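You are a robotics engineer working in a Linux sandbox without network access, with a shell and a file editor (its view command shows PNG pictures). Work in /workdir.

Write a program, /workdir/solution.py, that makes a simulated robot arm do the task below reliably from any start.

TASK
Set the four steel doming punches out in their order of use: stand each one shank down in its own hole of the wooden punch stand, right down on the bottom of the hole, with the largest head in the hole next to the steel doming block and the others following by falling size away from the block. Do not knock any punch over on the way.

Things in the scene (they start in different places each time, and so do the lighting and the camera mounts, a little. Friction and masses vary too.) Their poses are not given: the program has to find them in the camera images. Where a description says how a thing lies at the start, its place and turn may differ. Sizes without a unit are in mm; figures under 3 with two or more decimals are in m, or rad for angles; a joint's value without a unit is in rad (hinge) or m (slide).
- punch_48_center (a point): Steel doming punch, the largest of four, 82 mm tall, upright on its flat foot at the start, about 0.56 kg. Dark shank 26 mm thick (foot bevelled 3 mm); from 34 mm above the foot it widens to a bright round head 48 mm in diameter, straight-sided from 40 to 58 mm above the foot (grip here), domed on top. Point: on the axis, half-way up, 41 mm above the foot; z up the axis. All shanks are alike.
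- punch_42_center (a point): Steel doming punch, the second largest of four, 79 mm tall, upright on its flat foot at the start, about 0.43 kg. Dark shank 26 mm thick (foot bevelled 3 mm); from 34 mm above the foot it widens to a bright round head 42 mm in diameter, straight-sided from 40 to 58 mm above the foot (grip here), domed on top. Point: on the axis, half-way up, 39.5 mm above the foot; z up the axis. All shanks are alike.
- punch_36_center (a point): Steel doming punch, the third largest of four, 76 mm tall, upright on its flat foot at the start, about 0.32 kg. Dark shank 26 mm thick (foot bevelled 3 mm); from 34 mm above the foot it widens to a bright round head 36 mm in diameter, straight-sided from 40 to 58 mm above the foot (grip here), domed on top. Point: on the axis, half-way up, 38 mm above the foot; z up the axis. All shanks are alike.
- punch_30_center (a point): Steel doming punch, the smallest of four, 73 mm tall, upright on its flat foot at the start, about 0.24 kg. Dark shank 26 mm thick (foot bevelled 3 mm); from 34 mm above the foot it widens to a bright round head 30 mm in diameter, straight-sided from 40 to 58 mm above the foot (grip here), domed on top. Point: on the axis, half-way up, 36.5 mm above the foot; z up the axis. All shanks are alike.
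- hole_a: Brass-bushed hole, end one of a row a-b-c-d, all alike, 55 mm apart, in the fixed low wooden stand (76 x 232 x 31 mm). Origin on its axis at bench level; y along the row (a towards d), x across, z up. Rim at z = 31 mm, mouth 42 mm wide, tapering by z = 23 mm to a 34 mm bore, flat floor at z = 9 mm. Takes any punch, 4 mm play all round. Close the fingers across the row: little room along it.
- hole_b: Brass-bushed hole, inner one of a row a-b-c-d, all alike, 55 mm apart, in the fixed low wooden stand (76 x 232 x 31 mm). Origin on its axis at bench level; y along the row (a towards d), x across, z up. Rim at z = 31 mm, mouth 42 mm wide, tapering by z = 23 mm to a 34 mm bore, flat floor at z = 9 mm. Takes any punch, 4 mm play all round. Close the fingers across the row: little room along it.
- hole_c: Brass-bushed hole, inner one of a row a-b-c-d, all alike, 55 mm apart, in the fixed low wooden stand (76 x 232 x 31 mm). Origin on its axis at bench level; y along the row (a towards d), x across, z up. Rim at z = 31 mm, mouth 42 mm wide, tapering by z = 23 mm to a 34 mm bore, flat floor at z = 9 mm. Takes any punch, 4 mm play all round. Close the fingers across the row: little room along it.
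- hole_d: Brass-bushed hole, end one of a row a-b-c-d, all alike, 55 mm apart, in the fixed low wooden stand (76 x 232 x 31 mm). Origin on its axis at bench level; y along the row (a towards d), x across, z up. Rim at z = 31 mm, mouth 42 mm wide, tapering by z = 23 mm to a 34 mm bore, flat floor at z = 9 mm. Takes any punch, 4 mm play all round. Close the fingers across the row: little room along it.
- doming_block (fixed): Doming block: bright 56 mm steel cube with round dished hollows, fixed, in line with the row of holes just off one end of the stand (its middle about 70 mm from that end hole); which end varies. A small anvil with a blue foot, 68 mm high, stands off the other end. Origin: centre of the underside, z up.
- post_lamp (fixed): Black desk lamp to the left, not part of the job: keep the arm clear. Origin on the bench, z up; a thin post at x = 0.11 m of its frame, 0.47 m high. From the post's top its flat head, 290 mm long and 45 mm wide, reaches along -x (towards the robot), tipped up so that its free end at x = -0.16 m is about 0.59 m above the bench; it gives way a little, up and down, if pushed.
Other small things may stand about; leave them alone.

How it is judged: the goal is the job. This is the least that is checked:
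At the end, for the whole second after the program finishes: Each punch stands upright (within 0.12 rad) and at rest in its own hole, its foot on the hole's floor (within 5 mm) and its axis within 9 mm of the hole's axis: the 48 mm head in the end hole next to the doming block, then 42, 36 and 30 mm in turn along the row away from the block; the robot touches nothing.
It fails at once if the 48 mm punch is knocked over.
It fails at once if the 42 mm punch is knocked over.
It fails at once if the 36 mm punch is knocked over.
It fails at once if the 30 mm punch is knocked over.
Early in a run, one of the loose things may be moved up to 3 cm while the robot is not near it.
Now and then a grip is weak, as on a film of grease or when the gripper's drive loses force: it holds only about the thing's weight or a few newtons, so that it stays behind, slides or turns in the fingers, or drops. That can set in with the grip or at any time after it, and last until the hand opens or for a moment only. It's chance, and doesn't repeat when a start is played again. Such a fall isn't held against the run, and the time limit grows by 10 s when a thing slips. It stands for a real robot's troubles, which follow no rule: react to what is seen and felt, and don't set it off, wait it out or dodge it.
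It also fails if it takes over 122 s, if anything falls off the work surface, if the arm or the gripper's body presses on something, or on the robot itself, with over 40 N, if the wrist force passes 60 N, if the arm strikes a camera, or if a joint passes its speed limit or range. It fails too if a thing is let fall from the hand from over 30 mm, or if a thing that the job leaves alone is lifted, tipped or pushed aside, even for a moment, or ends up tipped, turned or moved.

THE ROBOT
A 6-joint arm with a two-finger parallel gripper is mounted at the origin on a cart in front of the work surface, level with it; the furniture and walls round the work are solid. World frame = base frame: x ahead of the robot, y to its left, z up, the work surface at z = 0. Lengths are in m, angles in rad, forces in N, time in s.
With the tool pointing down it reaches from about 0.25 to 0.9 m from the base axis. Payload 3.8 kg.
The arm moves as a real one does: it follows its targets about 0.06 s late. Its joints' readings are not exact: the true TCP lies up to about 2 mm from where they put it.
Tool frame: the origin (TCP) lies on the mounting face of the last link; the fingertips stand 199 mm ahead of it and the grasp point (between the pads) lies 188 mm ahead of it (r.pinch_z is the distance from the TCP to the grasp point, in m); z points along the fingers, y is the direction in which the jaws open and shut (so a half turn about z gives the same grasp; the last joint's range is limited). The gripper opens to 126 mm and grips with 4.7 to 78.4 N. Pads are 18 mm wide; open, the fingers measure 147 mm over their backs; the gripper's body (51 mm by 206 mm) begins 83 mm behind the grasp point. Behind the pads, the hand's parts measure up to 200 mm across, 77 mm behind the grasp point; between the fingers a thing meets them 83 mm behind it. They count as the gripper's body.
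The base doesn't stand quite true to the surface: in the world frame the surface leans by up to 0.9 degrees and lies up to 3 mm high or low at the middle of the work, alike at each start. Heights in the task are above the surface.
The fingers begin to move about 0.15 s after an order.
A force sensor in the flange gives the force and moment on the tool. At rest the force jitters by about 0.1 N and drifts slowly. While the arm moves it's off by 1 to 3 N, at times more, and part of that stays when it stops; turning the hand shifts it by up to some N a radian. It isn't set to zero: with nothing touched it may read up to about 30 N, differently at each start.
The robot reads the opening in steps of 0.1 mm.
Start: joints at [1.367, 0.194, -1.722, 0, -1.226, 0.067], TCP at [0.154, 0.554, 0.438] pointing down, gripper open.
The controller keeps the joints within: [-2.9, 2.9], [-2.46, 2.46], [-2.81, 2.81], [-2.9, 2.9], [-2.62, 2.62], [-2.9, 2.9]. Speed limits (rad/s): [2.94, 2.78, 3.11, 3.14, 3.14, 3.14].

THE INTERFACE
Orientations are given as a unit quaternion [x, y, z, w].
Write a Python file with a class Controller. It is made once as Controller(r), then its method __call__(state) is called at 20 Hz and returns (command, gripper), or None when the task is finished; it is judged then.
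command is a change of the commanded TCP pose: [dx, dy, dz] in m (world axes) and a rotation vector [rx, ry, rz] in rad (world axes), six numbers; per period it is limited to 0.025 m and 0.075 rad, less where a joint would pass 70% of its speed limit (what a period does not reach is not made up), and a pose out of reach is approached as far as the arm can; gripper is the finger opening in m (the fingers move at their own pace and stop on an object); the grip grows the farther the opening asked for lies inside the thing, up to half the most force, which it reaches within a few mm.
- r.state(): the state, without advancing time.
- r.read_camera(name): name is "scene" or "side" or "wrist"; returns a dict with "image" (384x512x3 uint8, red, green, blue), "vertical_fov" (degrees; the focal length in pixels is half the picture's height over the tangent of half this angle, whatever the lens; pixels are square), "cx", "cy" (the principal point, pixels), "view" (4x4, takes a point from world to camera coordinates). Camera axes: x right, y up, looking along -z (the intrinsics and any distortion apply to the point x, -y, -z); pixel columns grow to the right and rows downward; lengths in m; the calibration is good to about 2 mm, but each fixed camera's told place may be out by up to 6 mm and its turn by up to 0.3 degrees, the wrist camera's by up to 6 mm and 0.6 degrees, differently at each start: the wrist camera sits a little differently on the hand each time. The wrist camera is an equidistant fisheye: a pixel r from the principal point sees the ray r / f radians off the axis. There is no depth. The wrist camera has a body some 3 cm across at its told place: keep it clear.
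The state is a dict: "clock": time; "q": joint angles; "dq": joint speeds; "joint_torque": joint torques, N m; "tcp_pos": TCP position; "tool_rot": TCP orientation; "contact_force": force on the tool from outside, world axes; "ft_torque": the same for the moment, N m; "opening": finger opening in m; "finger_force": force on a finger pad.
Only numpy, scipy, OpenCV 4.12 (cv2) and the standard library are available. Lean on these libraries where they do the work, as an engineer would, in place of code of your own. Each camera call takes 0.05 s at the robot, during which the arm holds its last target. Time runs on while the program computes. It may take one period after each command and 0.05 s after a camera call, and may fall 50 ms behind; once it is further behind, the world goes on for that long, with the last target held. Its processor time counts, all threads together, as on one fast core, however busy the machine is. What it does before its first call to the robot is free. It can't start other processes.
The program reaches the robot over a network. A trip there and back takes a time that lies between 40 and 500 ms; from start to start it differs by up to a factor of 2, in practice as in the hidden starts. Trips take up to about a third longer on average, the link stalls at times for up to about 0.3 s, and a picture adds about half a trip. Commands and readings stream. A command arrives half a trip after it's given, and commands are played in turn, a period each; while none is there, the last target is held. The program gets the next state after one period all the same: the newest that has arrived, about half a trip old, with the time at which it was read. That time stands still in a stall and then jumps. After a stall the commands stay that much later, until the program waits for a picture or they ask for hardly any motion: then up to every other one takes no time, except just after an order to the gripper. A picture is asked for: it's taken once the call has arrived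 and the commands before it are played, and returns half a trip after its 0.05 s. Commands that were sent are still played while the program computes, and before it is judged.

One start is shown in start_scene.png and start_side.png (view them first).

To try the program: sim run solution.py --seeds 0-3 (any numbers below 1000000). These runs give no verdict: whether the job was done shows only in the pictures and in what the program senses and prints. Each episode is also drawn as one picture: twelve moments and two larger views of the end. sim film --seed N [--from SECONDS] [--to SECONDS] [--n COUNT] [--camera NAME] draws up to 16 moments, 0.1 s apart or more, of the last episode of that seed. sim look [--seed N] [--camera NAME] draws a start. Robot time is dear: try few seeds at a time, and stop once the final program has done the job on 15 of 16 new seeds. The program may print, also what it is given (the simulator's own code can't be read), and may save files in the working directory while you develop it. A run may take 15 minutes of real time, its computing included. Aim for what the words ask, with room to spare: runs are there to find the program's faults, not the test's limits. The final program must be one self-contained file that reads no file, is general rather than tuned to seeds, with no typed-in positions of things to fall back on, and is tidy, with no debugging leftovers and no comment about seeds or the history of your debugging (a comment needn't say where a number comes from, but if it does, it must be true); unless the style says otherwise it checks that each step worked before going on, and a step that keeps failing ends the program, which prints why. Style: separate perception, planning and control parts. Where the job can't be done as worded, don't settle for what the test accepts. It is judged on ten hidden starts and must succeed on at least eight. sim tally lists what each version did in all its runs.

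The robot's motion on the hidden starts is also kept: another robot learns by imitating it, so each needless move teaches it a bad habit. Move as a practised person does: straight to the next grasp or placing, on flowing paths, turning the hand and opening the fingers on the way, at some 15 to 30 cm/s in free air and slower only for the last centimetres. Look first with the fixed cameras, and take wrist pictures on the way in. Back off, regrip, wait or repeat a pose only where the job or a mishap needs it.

View /workdir/start_scene.png

View /workdir/start_side.png

```bash
cd /workdir; ls -la; sim --help; sim run --help; sim look --help; nproc; python3 -V
```

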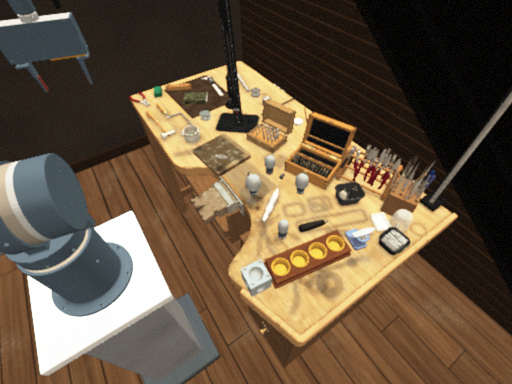

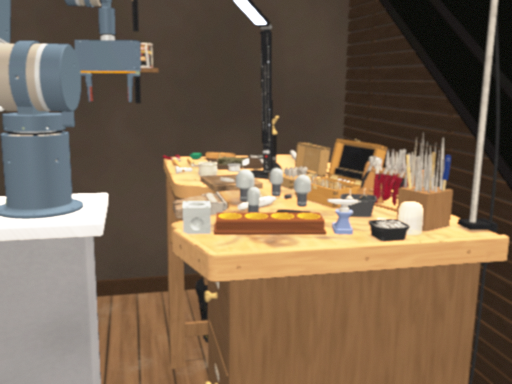

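```text
total 612
drwxr-xr-x  3 agent agent   4096 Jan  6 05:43 .
drwxr-xr-x 23 root  root    4096 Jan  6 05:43 ..
drwxr-xr-x  2 agent agent   4096 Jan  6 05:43 pics
-rw-r--r--  1 agent agent 355831 Jan  1  1970 start_scene.png
-rw-r--r--  1 agent agent 255136 Jan  1  1970 start_side.png
usage: sim [-h] {run,look,film,tally} ...

positional arguments:
  {run,look,film,tally}

options:
  -h, --help            show this help message and exit
usage: sim run [-h] [--seeds SEEDS] [--film] program

positional arguments:
  program

options:
  -h, --help     show this help message and exit
  --seeds SEEDS
  --film
usage: sim look [-h] [--seed SEED] [--camera CAMERA]

options:
  -h, --help       show this help message and exit
  --seed SEED
  --camera CAMERA
4
Python 3.13.15
```

```bash
cd /workdir; ls -la . pics; sim tally; for s in 0 1 2 3; do sim look --seed $s; done; sim look --seed 0 --camera wrist; ls pics; python3 -c "import cv2,scipy,numpy;print(cv2.__version__,scipy.__version__,numpy.__version__)"; python3 -c "import matplotlib"
```

```text
.:
total 612
drwxr-xr-x  3 agent agent   4096 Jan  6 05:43 .
drwxr-xr-x 23 root  root    4096 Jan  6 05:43 ..
drwxr-xr-x  2 agent agent   4096 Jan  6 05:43 pics
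-rw-r--r--  1 agent agent 355831 Jan  1  1970 start_scene.png
-rw-r--r--  1 agent agent 255136 Jan  1  1970 start_side.png

pics:
total 8
drwxr-xr-x 2 agent agent 4096 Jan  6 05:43 .
drwxr-xr-x 3 agent agent 4096 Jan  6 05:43 ..
no runs yet
picture: /workdir/pics/look_1.png
picture: /workdir/pics/look_2.png
picture: /workdir/pics/look_3.png
picture: /workdir/pics/look_4.png
picture: /workdir/pics/look_5.png
look_1.png
look_2.png
look_3.png
look_4.png
look_5.png
4.12.0 1.16.1 2.3.5
Traceback (most recent call last):
  File "<string>", line 1, in <module>
    import matplotlib
ModuleNotFoundError: No module named 'matplotlib'
```

View /workdir/pics/look_1.png

View /workdir/pics/look_2.png

View /workdir/pics/look_5.png

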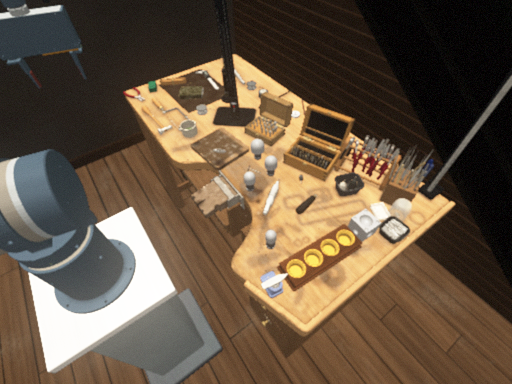

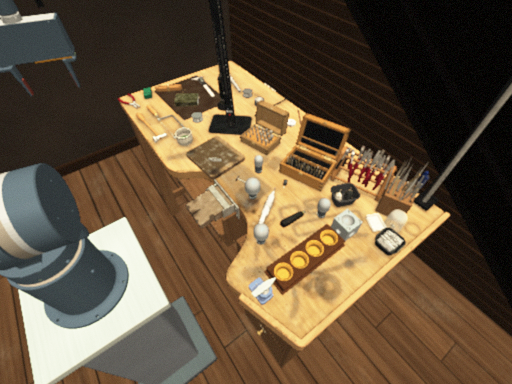

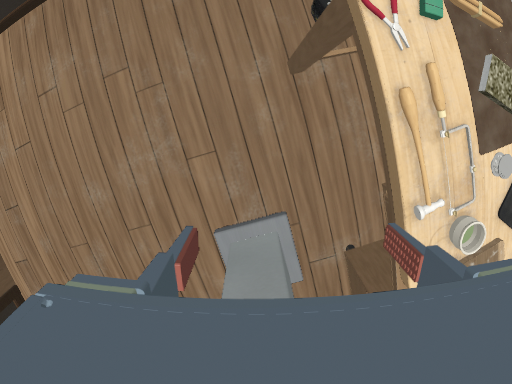

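```bash
cd /workdir; mkdir -p data dev; cat > dev/grab.py <<'E'
import pickle, time, os, numpy as np
class Controller:
    def __init__(s, r):
        s.r=r; d={}
        print([a for a in dir(r) if not a.startswith('_')], r.pinch_z)
        d['state']=r.state()
        for n in ('scene','side','wrist'):
            d[n]=r.read_camera(n); print(n, r.state()['clock'])
        k=len([f for f in os.listdir('/workdir/data') if f.startswith('start')])
        name='/workdir/data/start_%d.pkl'%(int(abs(d['scene']['view'][0,3])*1e8))
        pickle.dump(d,open(name,'wb')); print(name)
    def __call__(s, st): return None
E
time sim run dev/grab.py --seeds 0-11; ls data pics
```

```text
seed 0: ran (1.63 s)
  peaks (forces smoothed over 0.04 s; joint_speed as a share of its limit): {'wrist_N': 0.03, 'joint_speed': 0.0}
  printed:
    ['PlanningError', 'pinch_z', 'read_camera', 'state'] 0.1877
    scene 0.1
    side 0.2083
    wrist 0.3167
    /workdir/data/start_41981723.pkl
seed 1: ran (1.63 s)
  peaks (forces smoothed over 0.04 s; joint_speed as a share of its limit): {'wrist_N': 0.03, 'joint_speed': 0.0}
  printed:
    ['PlanningError', 'pinch_z', 'read_camera', 'state'] 0.1877
    scene 0.1
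    side 0.2083
    wrist 0.3167
    /workdir/data/start_43699115.pkl
seed 2: ran (1.68 s)
  peaks (forces smoothed over 0.04 s; joint_speed as a share of its limit): {'wrist_N': 0.03, 'joint_speed': 0.0}
  printed:
    ['PlanningError', 'pinch_z', 'read_camera', 'state'] 0.1877
    scene 0.1
    side 0.2333
    wrist 0.3583
    /workdir/data/start_43098491.pkl
seed 3: ran (1.65 s)
  peaks (forces smoothed over 0.04 s; joint_speed as a share of its limit): {'wrist_N': 0.03, 'joint_speed': 0.0}
  printed:
    ['PlanningError', 'pinch_z', 'read_camera', 'state'] 0.1877
    scene 0.1
    side 0.2167
    wrist 0.3333
    /workdir/data/start_43024386.pkl
seed 4: ran (1.63 s)
  peaks (forces smoothed over 0.04 s; joint_speed as a share of its limit): {'wrist_N': 0.03, 'joint_speed': 0.0}
  printed:
    ['PlanningError', 'pinch_z', 'read_camera', 'state'] 0.1877
    scene 0.0917
    side 0.2083
    wrist 0.3167
    /workdir/data/start_43375238.pkl
seed 5: ran (1.63 s)
  peaks (forces smoothed over 0.04 s; joint_speed as a share of its limit): {'wrist_N': 0.03, 'joint_speed': 0.0}
  printed:
    ['PlanningError', 'pinch_z', 'read_camera', 'state'] 0.1877
    scene 0.0917
    side 0.2083
    wrist 0.3167
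    /workdir/data/start_42464681.pkl
seed 6: ran (1.65 s)
  peaks (forces smoothed over 0.04 s; joint_speed as a share of its limit): {'wrist_N': 0.03, 'joint_speed': 0.0}
  printed:
    ['PlanningError', 'pinch_z', 'read_camera', 'state'] 0.1877
    scene 0.1
    side 0.2167
    wrist 0.325
    /workdir/data/start_42640505.pkl
seed 7: ran (1.63 s)
  peaks (forces smoothed over 0.04 s; joint_speed as a share of its limit): {'wrist_N': 0.03, 'joint_speed': 0.0}
  printed:
    ['PlanningError', 'pinch_z', 'read_camera', 'state'] 0.1877
    scene 0.0917
    side 0.2083
    wrist 0.3167
    /workdir/data/start_42781923.pkl
seed 8: ran (1.69 s)
  peaks (forces smoothed over 0.04 s; joint_speed as a share of its limit): {'wrist_N': 0.03, 'joint_speed': 0.0}
  printed:
    ['PlanningError', 'pinch_z', 'read_camera', 'state'] 0.1877
    scene 0.1083
    side 0.2333
    wrist 0.3667
    /workdir/data/start_43527920.pkl
seed 9: ran (1.7 s)
  peaks (forces smoothed over 0.04 s; joint_speed as a share of its limit): {'wrist_N': 0.03, 'joint_speed': 0.0}
  printed:
    ['PlanningError', 'pinch_z', 'read_camera', 'state'] 0.1877
    scene 0.1083
    side 0.2417
    wrist 0.375
    /workdir/data/start_41716141.pkl
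seed 10: ran (1.71 s)
  peaks (forces smoothed over 0.04 s; joint_speed as a share of its limit): {'wrist_N': 0.03, 'joint_speed': 0.0}
  printed:
    ['PlanningError', 'pinch_z', 'read_camera', 'state'] 0.1877
    scene 0.1083
    side 0.2417
    wrist 0.3833
    /workdir/data/start_43140167.pkl
seed 11: ran (1.64 s)
  peaks (forces smoothed over 0.04 s; joint_speed as a share of its limit): {'wrist_N': 0.03, 'joint_speed': 0.0}
  printed:
    ['PlanningError', 'pinch_z', 'read_camera', 'state'] 0.1877
    scene 0.1
    side 0.2083
    wrist 0.325
    /workdir/data/start_41506478.pkl
12 run
data:
start_41506478.pkl
start_41716141.pkl
start_41981723.pkl
start_42464681.pkl
start_42640505.pkl
start_42781923.pkl
start_43024386.pkl
start_43098491.pkl
start_43140167.pkl
start_43375238.pkl
start_43527920.pkl
start_43699115.pkl

pics:
look_1.png
look_2.png
look_3.png
look_4.png
look_5.png

real	0m13.230s
user	0m0.021s
sys	0m0.005s
```

```bash
cd /workdir; i=0; for n in 41981723 43699115 43098491 43024386 43375238 42464681 42640505 42781923 43527920 41716141 43140167 41506478; do mv data/start_$n.pkl data/s$i.pkl; i=$((i+1)); done
cat > dev/v.py <<'E'
import pickle,numpy as np,cv2
from scipy.spatial.transform import Rotation as R
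np.set_printoptions(precision=4,suppress=True,linewidth=150)
D=[pickle.load(open(f'data/s{i}.pkl','rb')) for i in range(12)]
d=D[0];print(d['state'])
for n in('scene','side','wrist'):
    print(n,{k:v for k,v in d[n].items() if k not in('image','view')});print(np.linalg.inv(d[n]['view']))
for d in D[:4]:
    T=np.eye(4);T[:3,:3]=R.from_quat(d['state']['tool_rot']).as_matrix();T[:3,3]=d['state']['tcp_pos']
    print(T);print(np.linalg.inv(T)@np.linalg.inv(d['wrist']['view']))
    print([ (d[n]['vertical_fov'],d[n]['cx'],d[n]['cy']) for n in('scene','side','wrist')])
ims=[cv2.resize(d['scene']['image'][110:330,200:420,::-1],None,fx=2.2,fy=2.2,interpolation=cv2.INTER_CUBIC) for d in D]
cv2.imwrite('dev/a.png',np.vstack([np.hstack(ims[i:i+4]) for i in(0,4,8)]))
ims=[cv2.resize(d['side']['image'][140:270,160:420,::-1],None,fx=2.4,fy=2.4,interpolation=cv2.INTER_CUBIC) for d in D]
cv2.imwrite('dev/b.png',np.vstack([np.hstack(ims[i:i+3]) for i in(0,3,6,9)]))
E
python3 dev/v.py
```

View /workdir/dev/a.png

View /workdir/dev/b.png

```text
{'clock': 0.0, 'q': array([ 1.3672,  0.1942, -1.7238,  0.0001, -1.2257,  0.0672]), 'dq': array([ 0.0015, -0.0009, -0.0031, -0.0013, -0.0029, -0.0004]), 'joint_torque': array([ -0.0009, -34.6406,  23.3611,  -0.8983,  -0.0331,   0.0062]), 'tcp_pos': array([0.1537, 0.5537, 0.4366]), 'tool_rot': array([ 0.7961,  0.6052, -0.0008,  0.0007]), 'contact_force': array([ 2.3897,  4.1184, -6.868 ]), 'ft_torque': array([ 0.1068, -0.1387, -0.0451]), 'finger_force': 0.0, 'opening': 0.126153}
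scene {'vertical_fov': 69.71748167047932, 'cx': 256.9903486089362, 'cy': 186.92531337622864}
[[ 0.8101  0.4661 -0.3557  0.1877]
 [-0.5857  0.6158 -0.527  -0.489 ]
 [-0.0266  0.6353  0.7718  0.6999]
 [ 0.      0.      0.      1.    ]]
side {'vertical_fov': 39.88440217149474, 'cx': 252.30791178266006, 'cy': 188.49182516188594}
[[ 0.9729  0.0621 -0.2229  0.204 ]
 [-0.2301  0.1573 -0.9604 -1.3039]
 [-0.0246  0.9856  0.1674  0.2791]
 [ 0.      0.      0.      1.    ]]
wrist {'vertical_fov': 65.70646984690485, 'cx': 256.5541204140063, 'cy': 190.02258425395755}
[[ 0.9636  0.2585  0.0682  0.1523]
 [-0.2673  0.9307  0.2498  0.6329]
 [ 0.0011 -0.2589  0.9659  0.4177]
 [ 0.      0.      0.      1.    ]]
[[ 0.2675  0.9636 -0.0005  0.1537]
 [ 0.9635 -0.2675 -0.0021  0.5537]
 [-0.0021  0.0001 -1.      0.4366]
 [ 0.      0.      0.      1.    ]]
[[ 0.0002  0.9665  0.2568  0.076 ]
 [ 1.      0.0001 -0.0011 -0.0226]
 [-0.0011  0.2568 -0.9665  0.0188]
 [ 0.      0.      0.      1.    ]]
[(69.71748167047932, 256.9903486089362, 186.92531337622864), (39.88440217149474, 252.30791178266006, 188.49182516188594), (65.70646984690485, 256.5541204140063, 190.02258425395755)]
[[ 0.2675  0.9636 -0.0005  0.1537]
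 [ 0.9635 -0.2675 -0.0021  0.5537]
 [-0.0021  0.0001 -1.      0.4366]
 [ 0.      0.      0.      1.    ]]
[[ 0.0002  0.9665  0.2568  0.076 ]
 [ 1.      0.0001 -0.0011 -0.0226]
 [-0.0011  0.2568 -0.9665  0.0188]
 [ 0.      0.      0.      1.    ]]
[(69.71748167047932, 256.9903486089362, 186.92531337622864), (39.88440217149474, 252.30791178266006, 188.49182516188594), (65.70646984690485, 256.5541204140063, 190.02258425395755)]
[[ 0.2675  0.9636 -0.0005  0.1537]
 [ 0.9635 -0.2675 -0.0021  0.5537]
 [-0.0022  0.0001 -1.      0.4366]
 [ 0.      0.      0.      1.    ]]
[[ 0.0002  0.9665  0.2568  0.076 ]
 [ 1.      0.0001 -0.0011 -0.0226]
 [-0.0011  0.2568 -0.9665  0.0188]
 [ 0.      0.      0.      1.    ]]
[(69.71748167047932, 256.9903486089362, 186.92531337622864), (39.88440217149474, 252.30791178266006, 188.49182516188594), (65.70646984690485, 256.5541204140063, 190.02258425395755)]
[[ 0.2675  0.9636 -0.0005  0.1537]
 [ 0.9635 -0.2675 -0.0021  0.5537]
 [-0.0021  0.0001 -1.      0.4366]
 [ 0.      0.      0.      1.    ]]
[[ 0.0002  0.9665  0.2568  0.076 ]
 [ 1.      0.0001 -0.0011 -0.0226]
 [-0.0011  0.2568 -0.9665  0.0188]
 [ 0.      0.      0.      1.    ]]
[(69.71748167047932, 256.9903486089362, 186.92531337622864), (39.88440217149474, 252.30791178266006, 188.49182516188594), (65.70646984690485, 256.5541204140063, 190.02258425395755)]
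```

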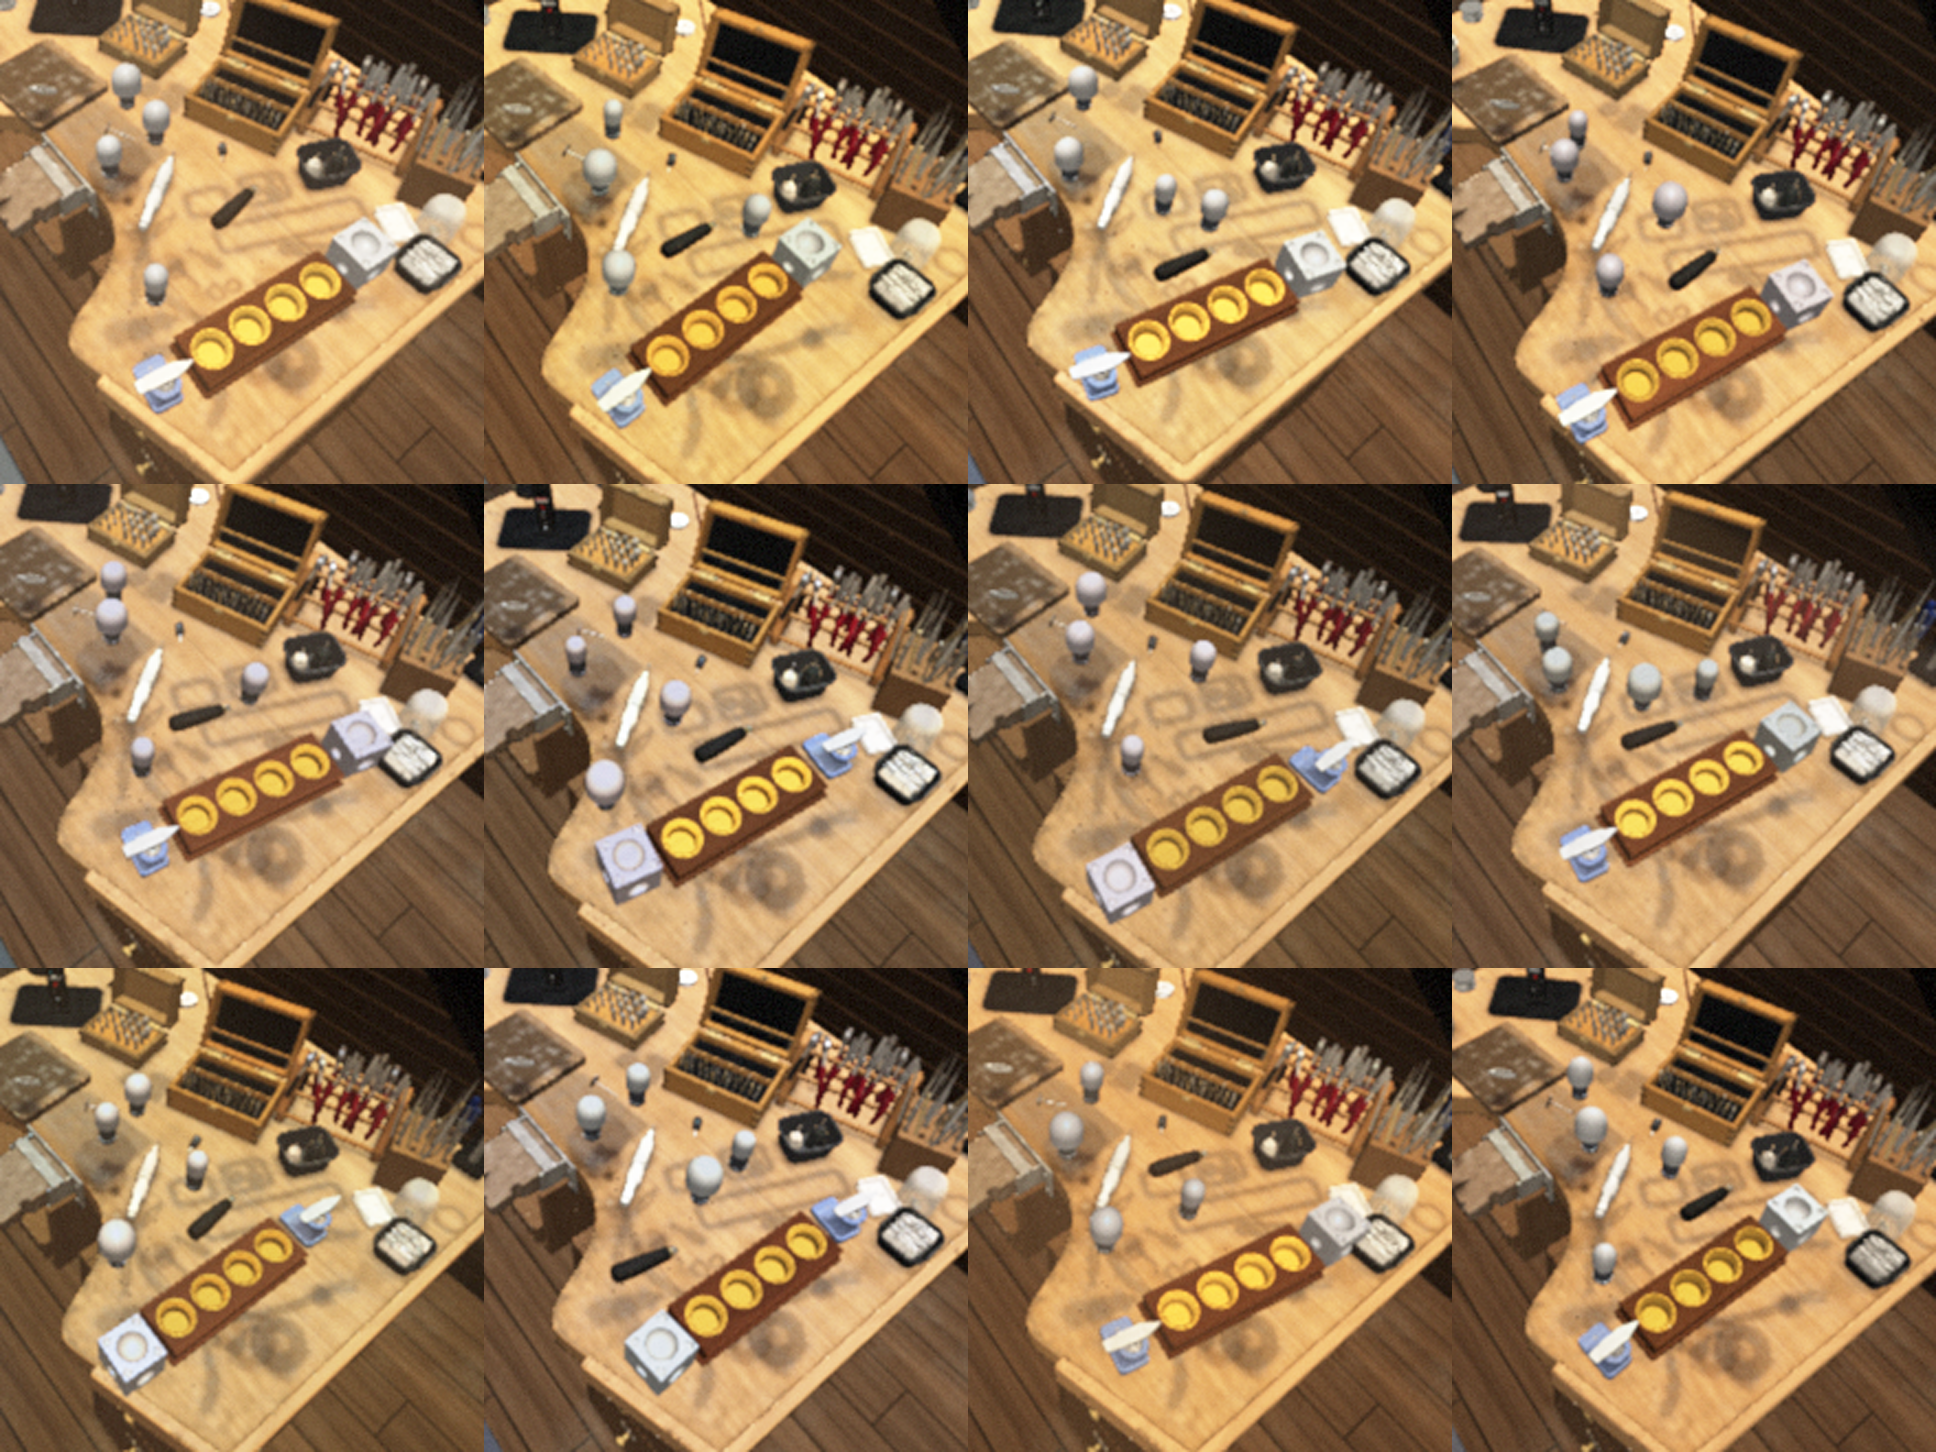

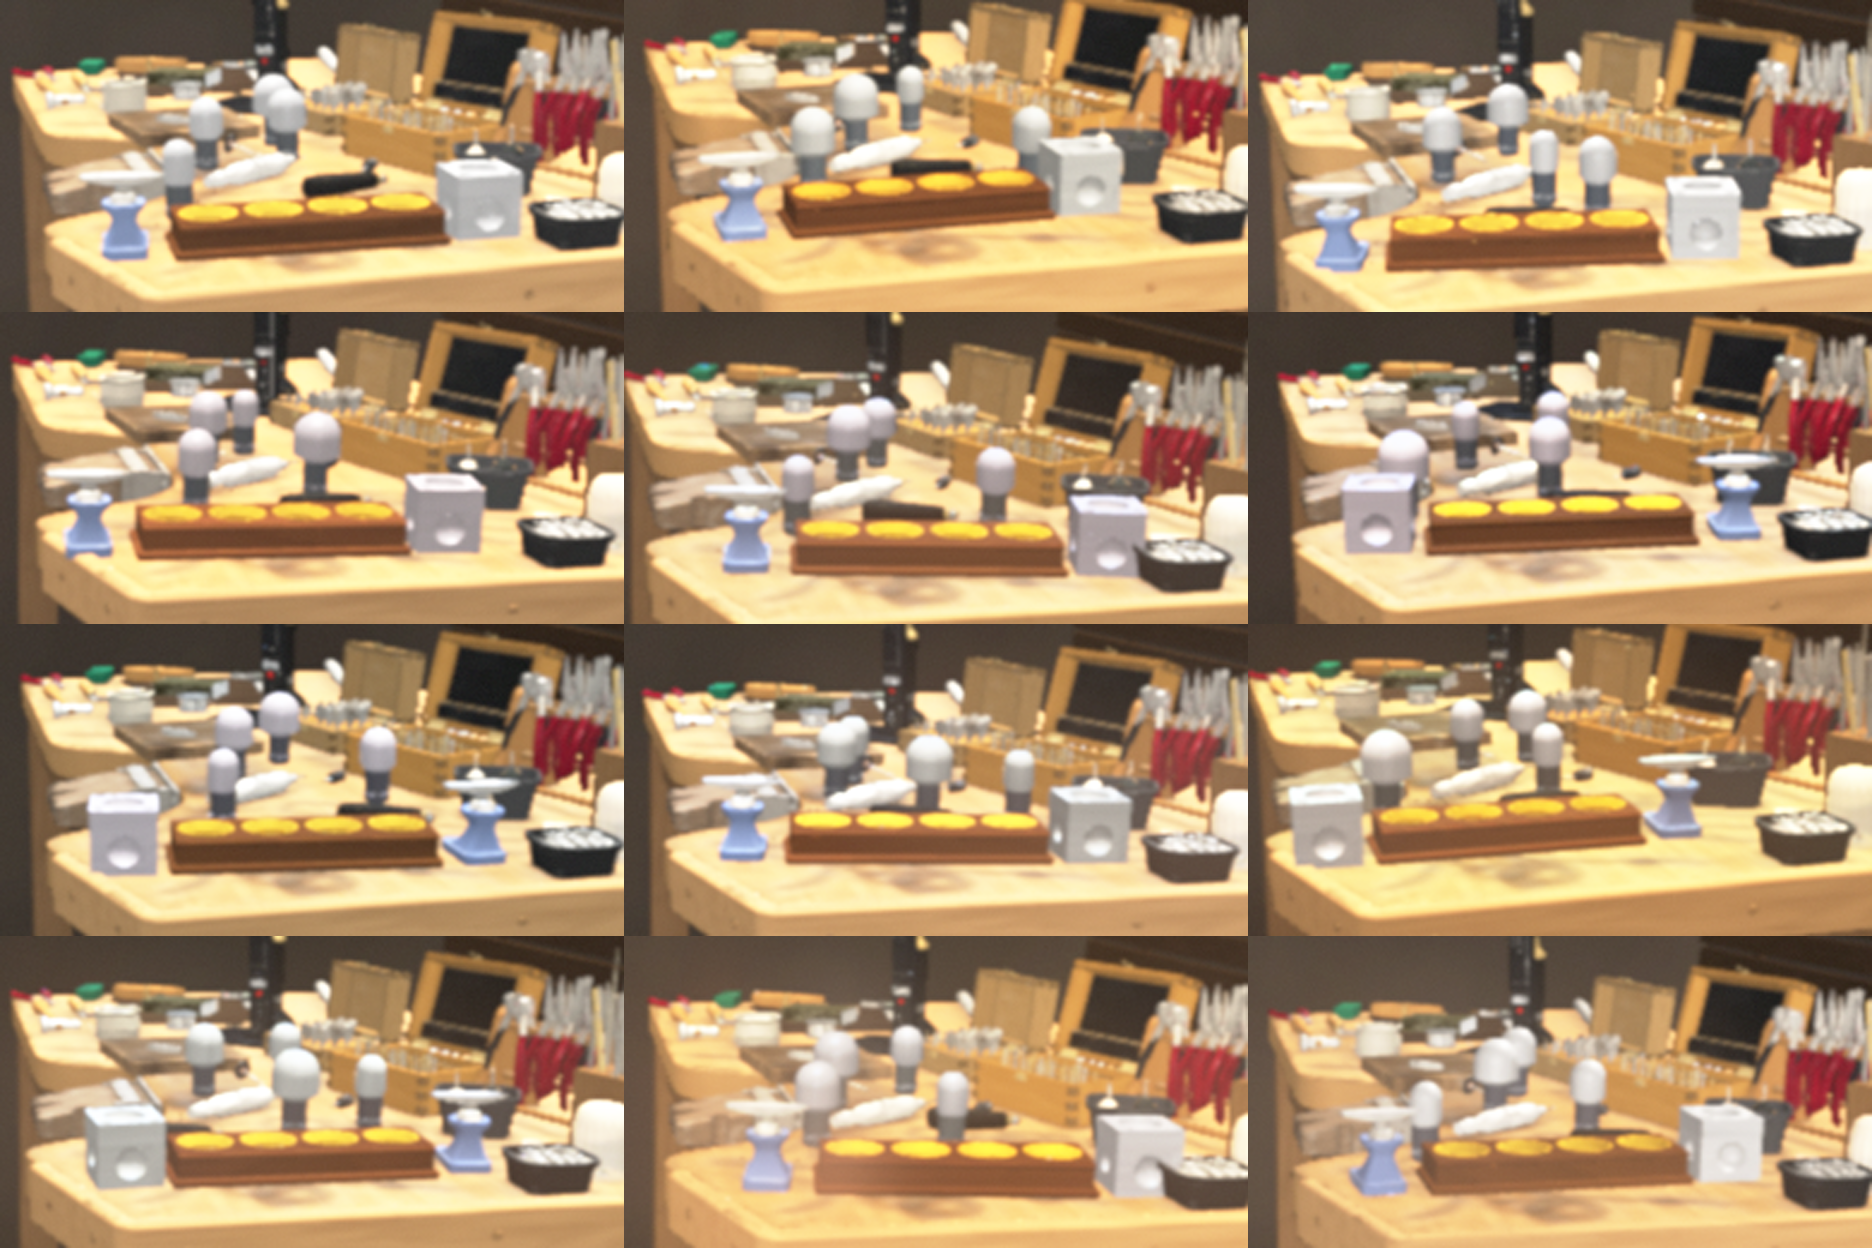

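```bash
cd /workdir; cat > dev/common.py <<'E'
import pickle,numpy as np,cv2
from scipy.spatial.transform import Rotation as R
np.set_printoptions(precision=4,suppress=True,linewidth=150)
def load(i): return pickle.load(open(f'/workdir/data/s{i}.pkl','rb'))
def proj(c,P,fish=False):
    f=192/np.tan(np.radians(c['vertical_fov'])/2)
    p=(P@c['view'][:3,:3].T+c['view'][:3,3])*[1,-1,-1]
    if fish:
        r=np.hypot(p[...,0],p[...,1]);k=np.arctan2(r,p[...,2])/r
    else: k=1/p[...,2]
    return np.stack([c['cx']+f*k*p[...,0],c['cy']+f*k*p[...,1]],-1)
def top(c,z,x=(0.2,0.95),y=(-0.45,0.55),s=0.001,fish=False):
    X,Y=np.meshgrid(np.arange(*x,s),np.arange(y[1],y[0],-s))
    uv=proj(c,np.stack([X,Y,X*0+z],-1),fish).astype(np.float32)
    im=cv2.remap(np.ascontiguousarray(c['image'][...,::-1]),uv[...,0],uv[...,1],cv2.INTER_CUBIC)
    for gx in np.arange(0.2,1,.1):
        u=int((gx-x[0])/s);cv2.line(im,(u,0),(u,2000),(0,255,0),1);cv2.putText(im,'%.1f'%gx,(u,15),0,.5,(0,255,0))
    for gy in np.arange(-.4,.6,.1):
        v=int((y[1]-gy)/s);cv2.line(im,(0,v),(2000,v),(0,255,0),1);cv2.putText(im,'%.1f'%gy,(0,v),0,.5,(0,255,0))
    return im
E
cat > dev/v2.py <<'E'
from common import *
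cv2.imwrite('dev/a.png',np.hstack([top(load(i)['scene'],0) for i in (1,6)]))
cv2.imwrite('dev/b.png',np.hstack([cv2.resize(load(1)[n]['image'][...,::-1],None,fx=2,fy=2) for n in('side','wrist')]))
E
python3 dev/v2.py
```

View /workdir/dev/a.png

View /workdir/dev/b.png

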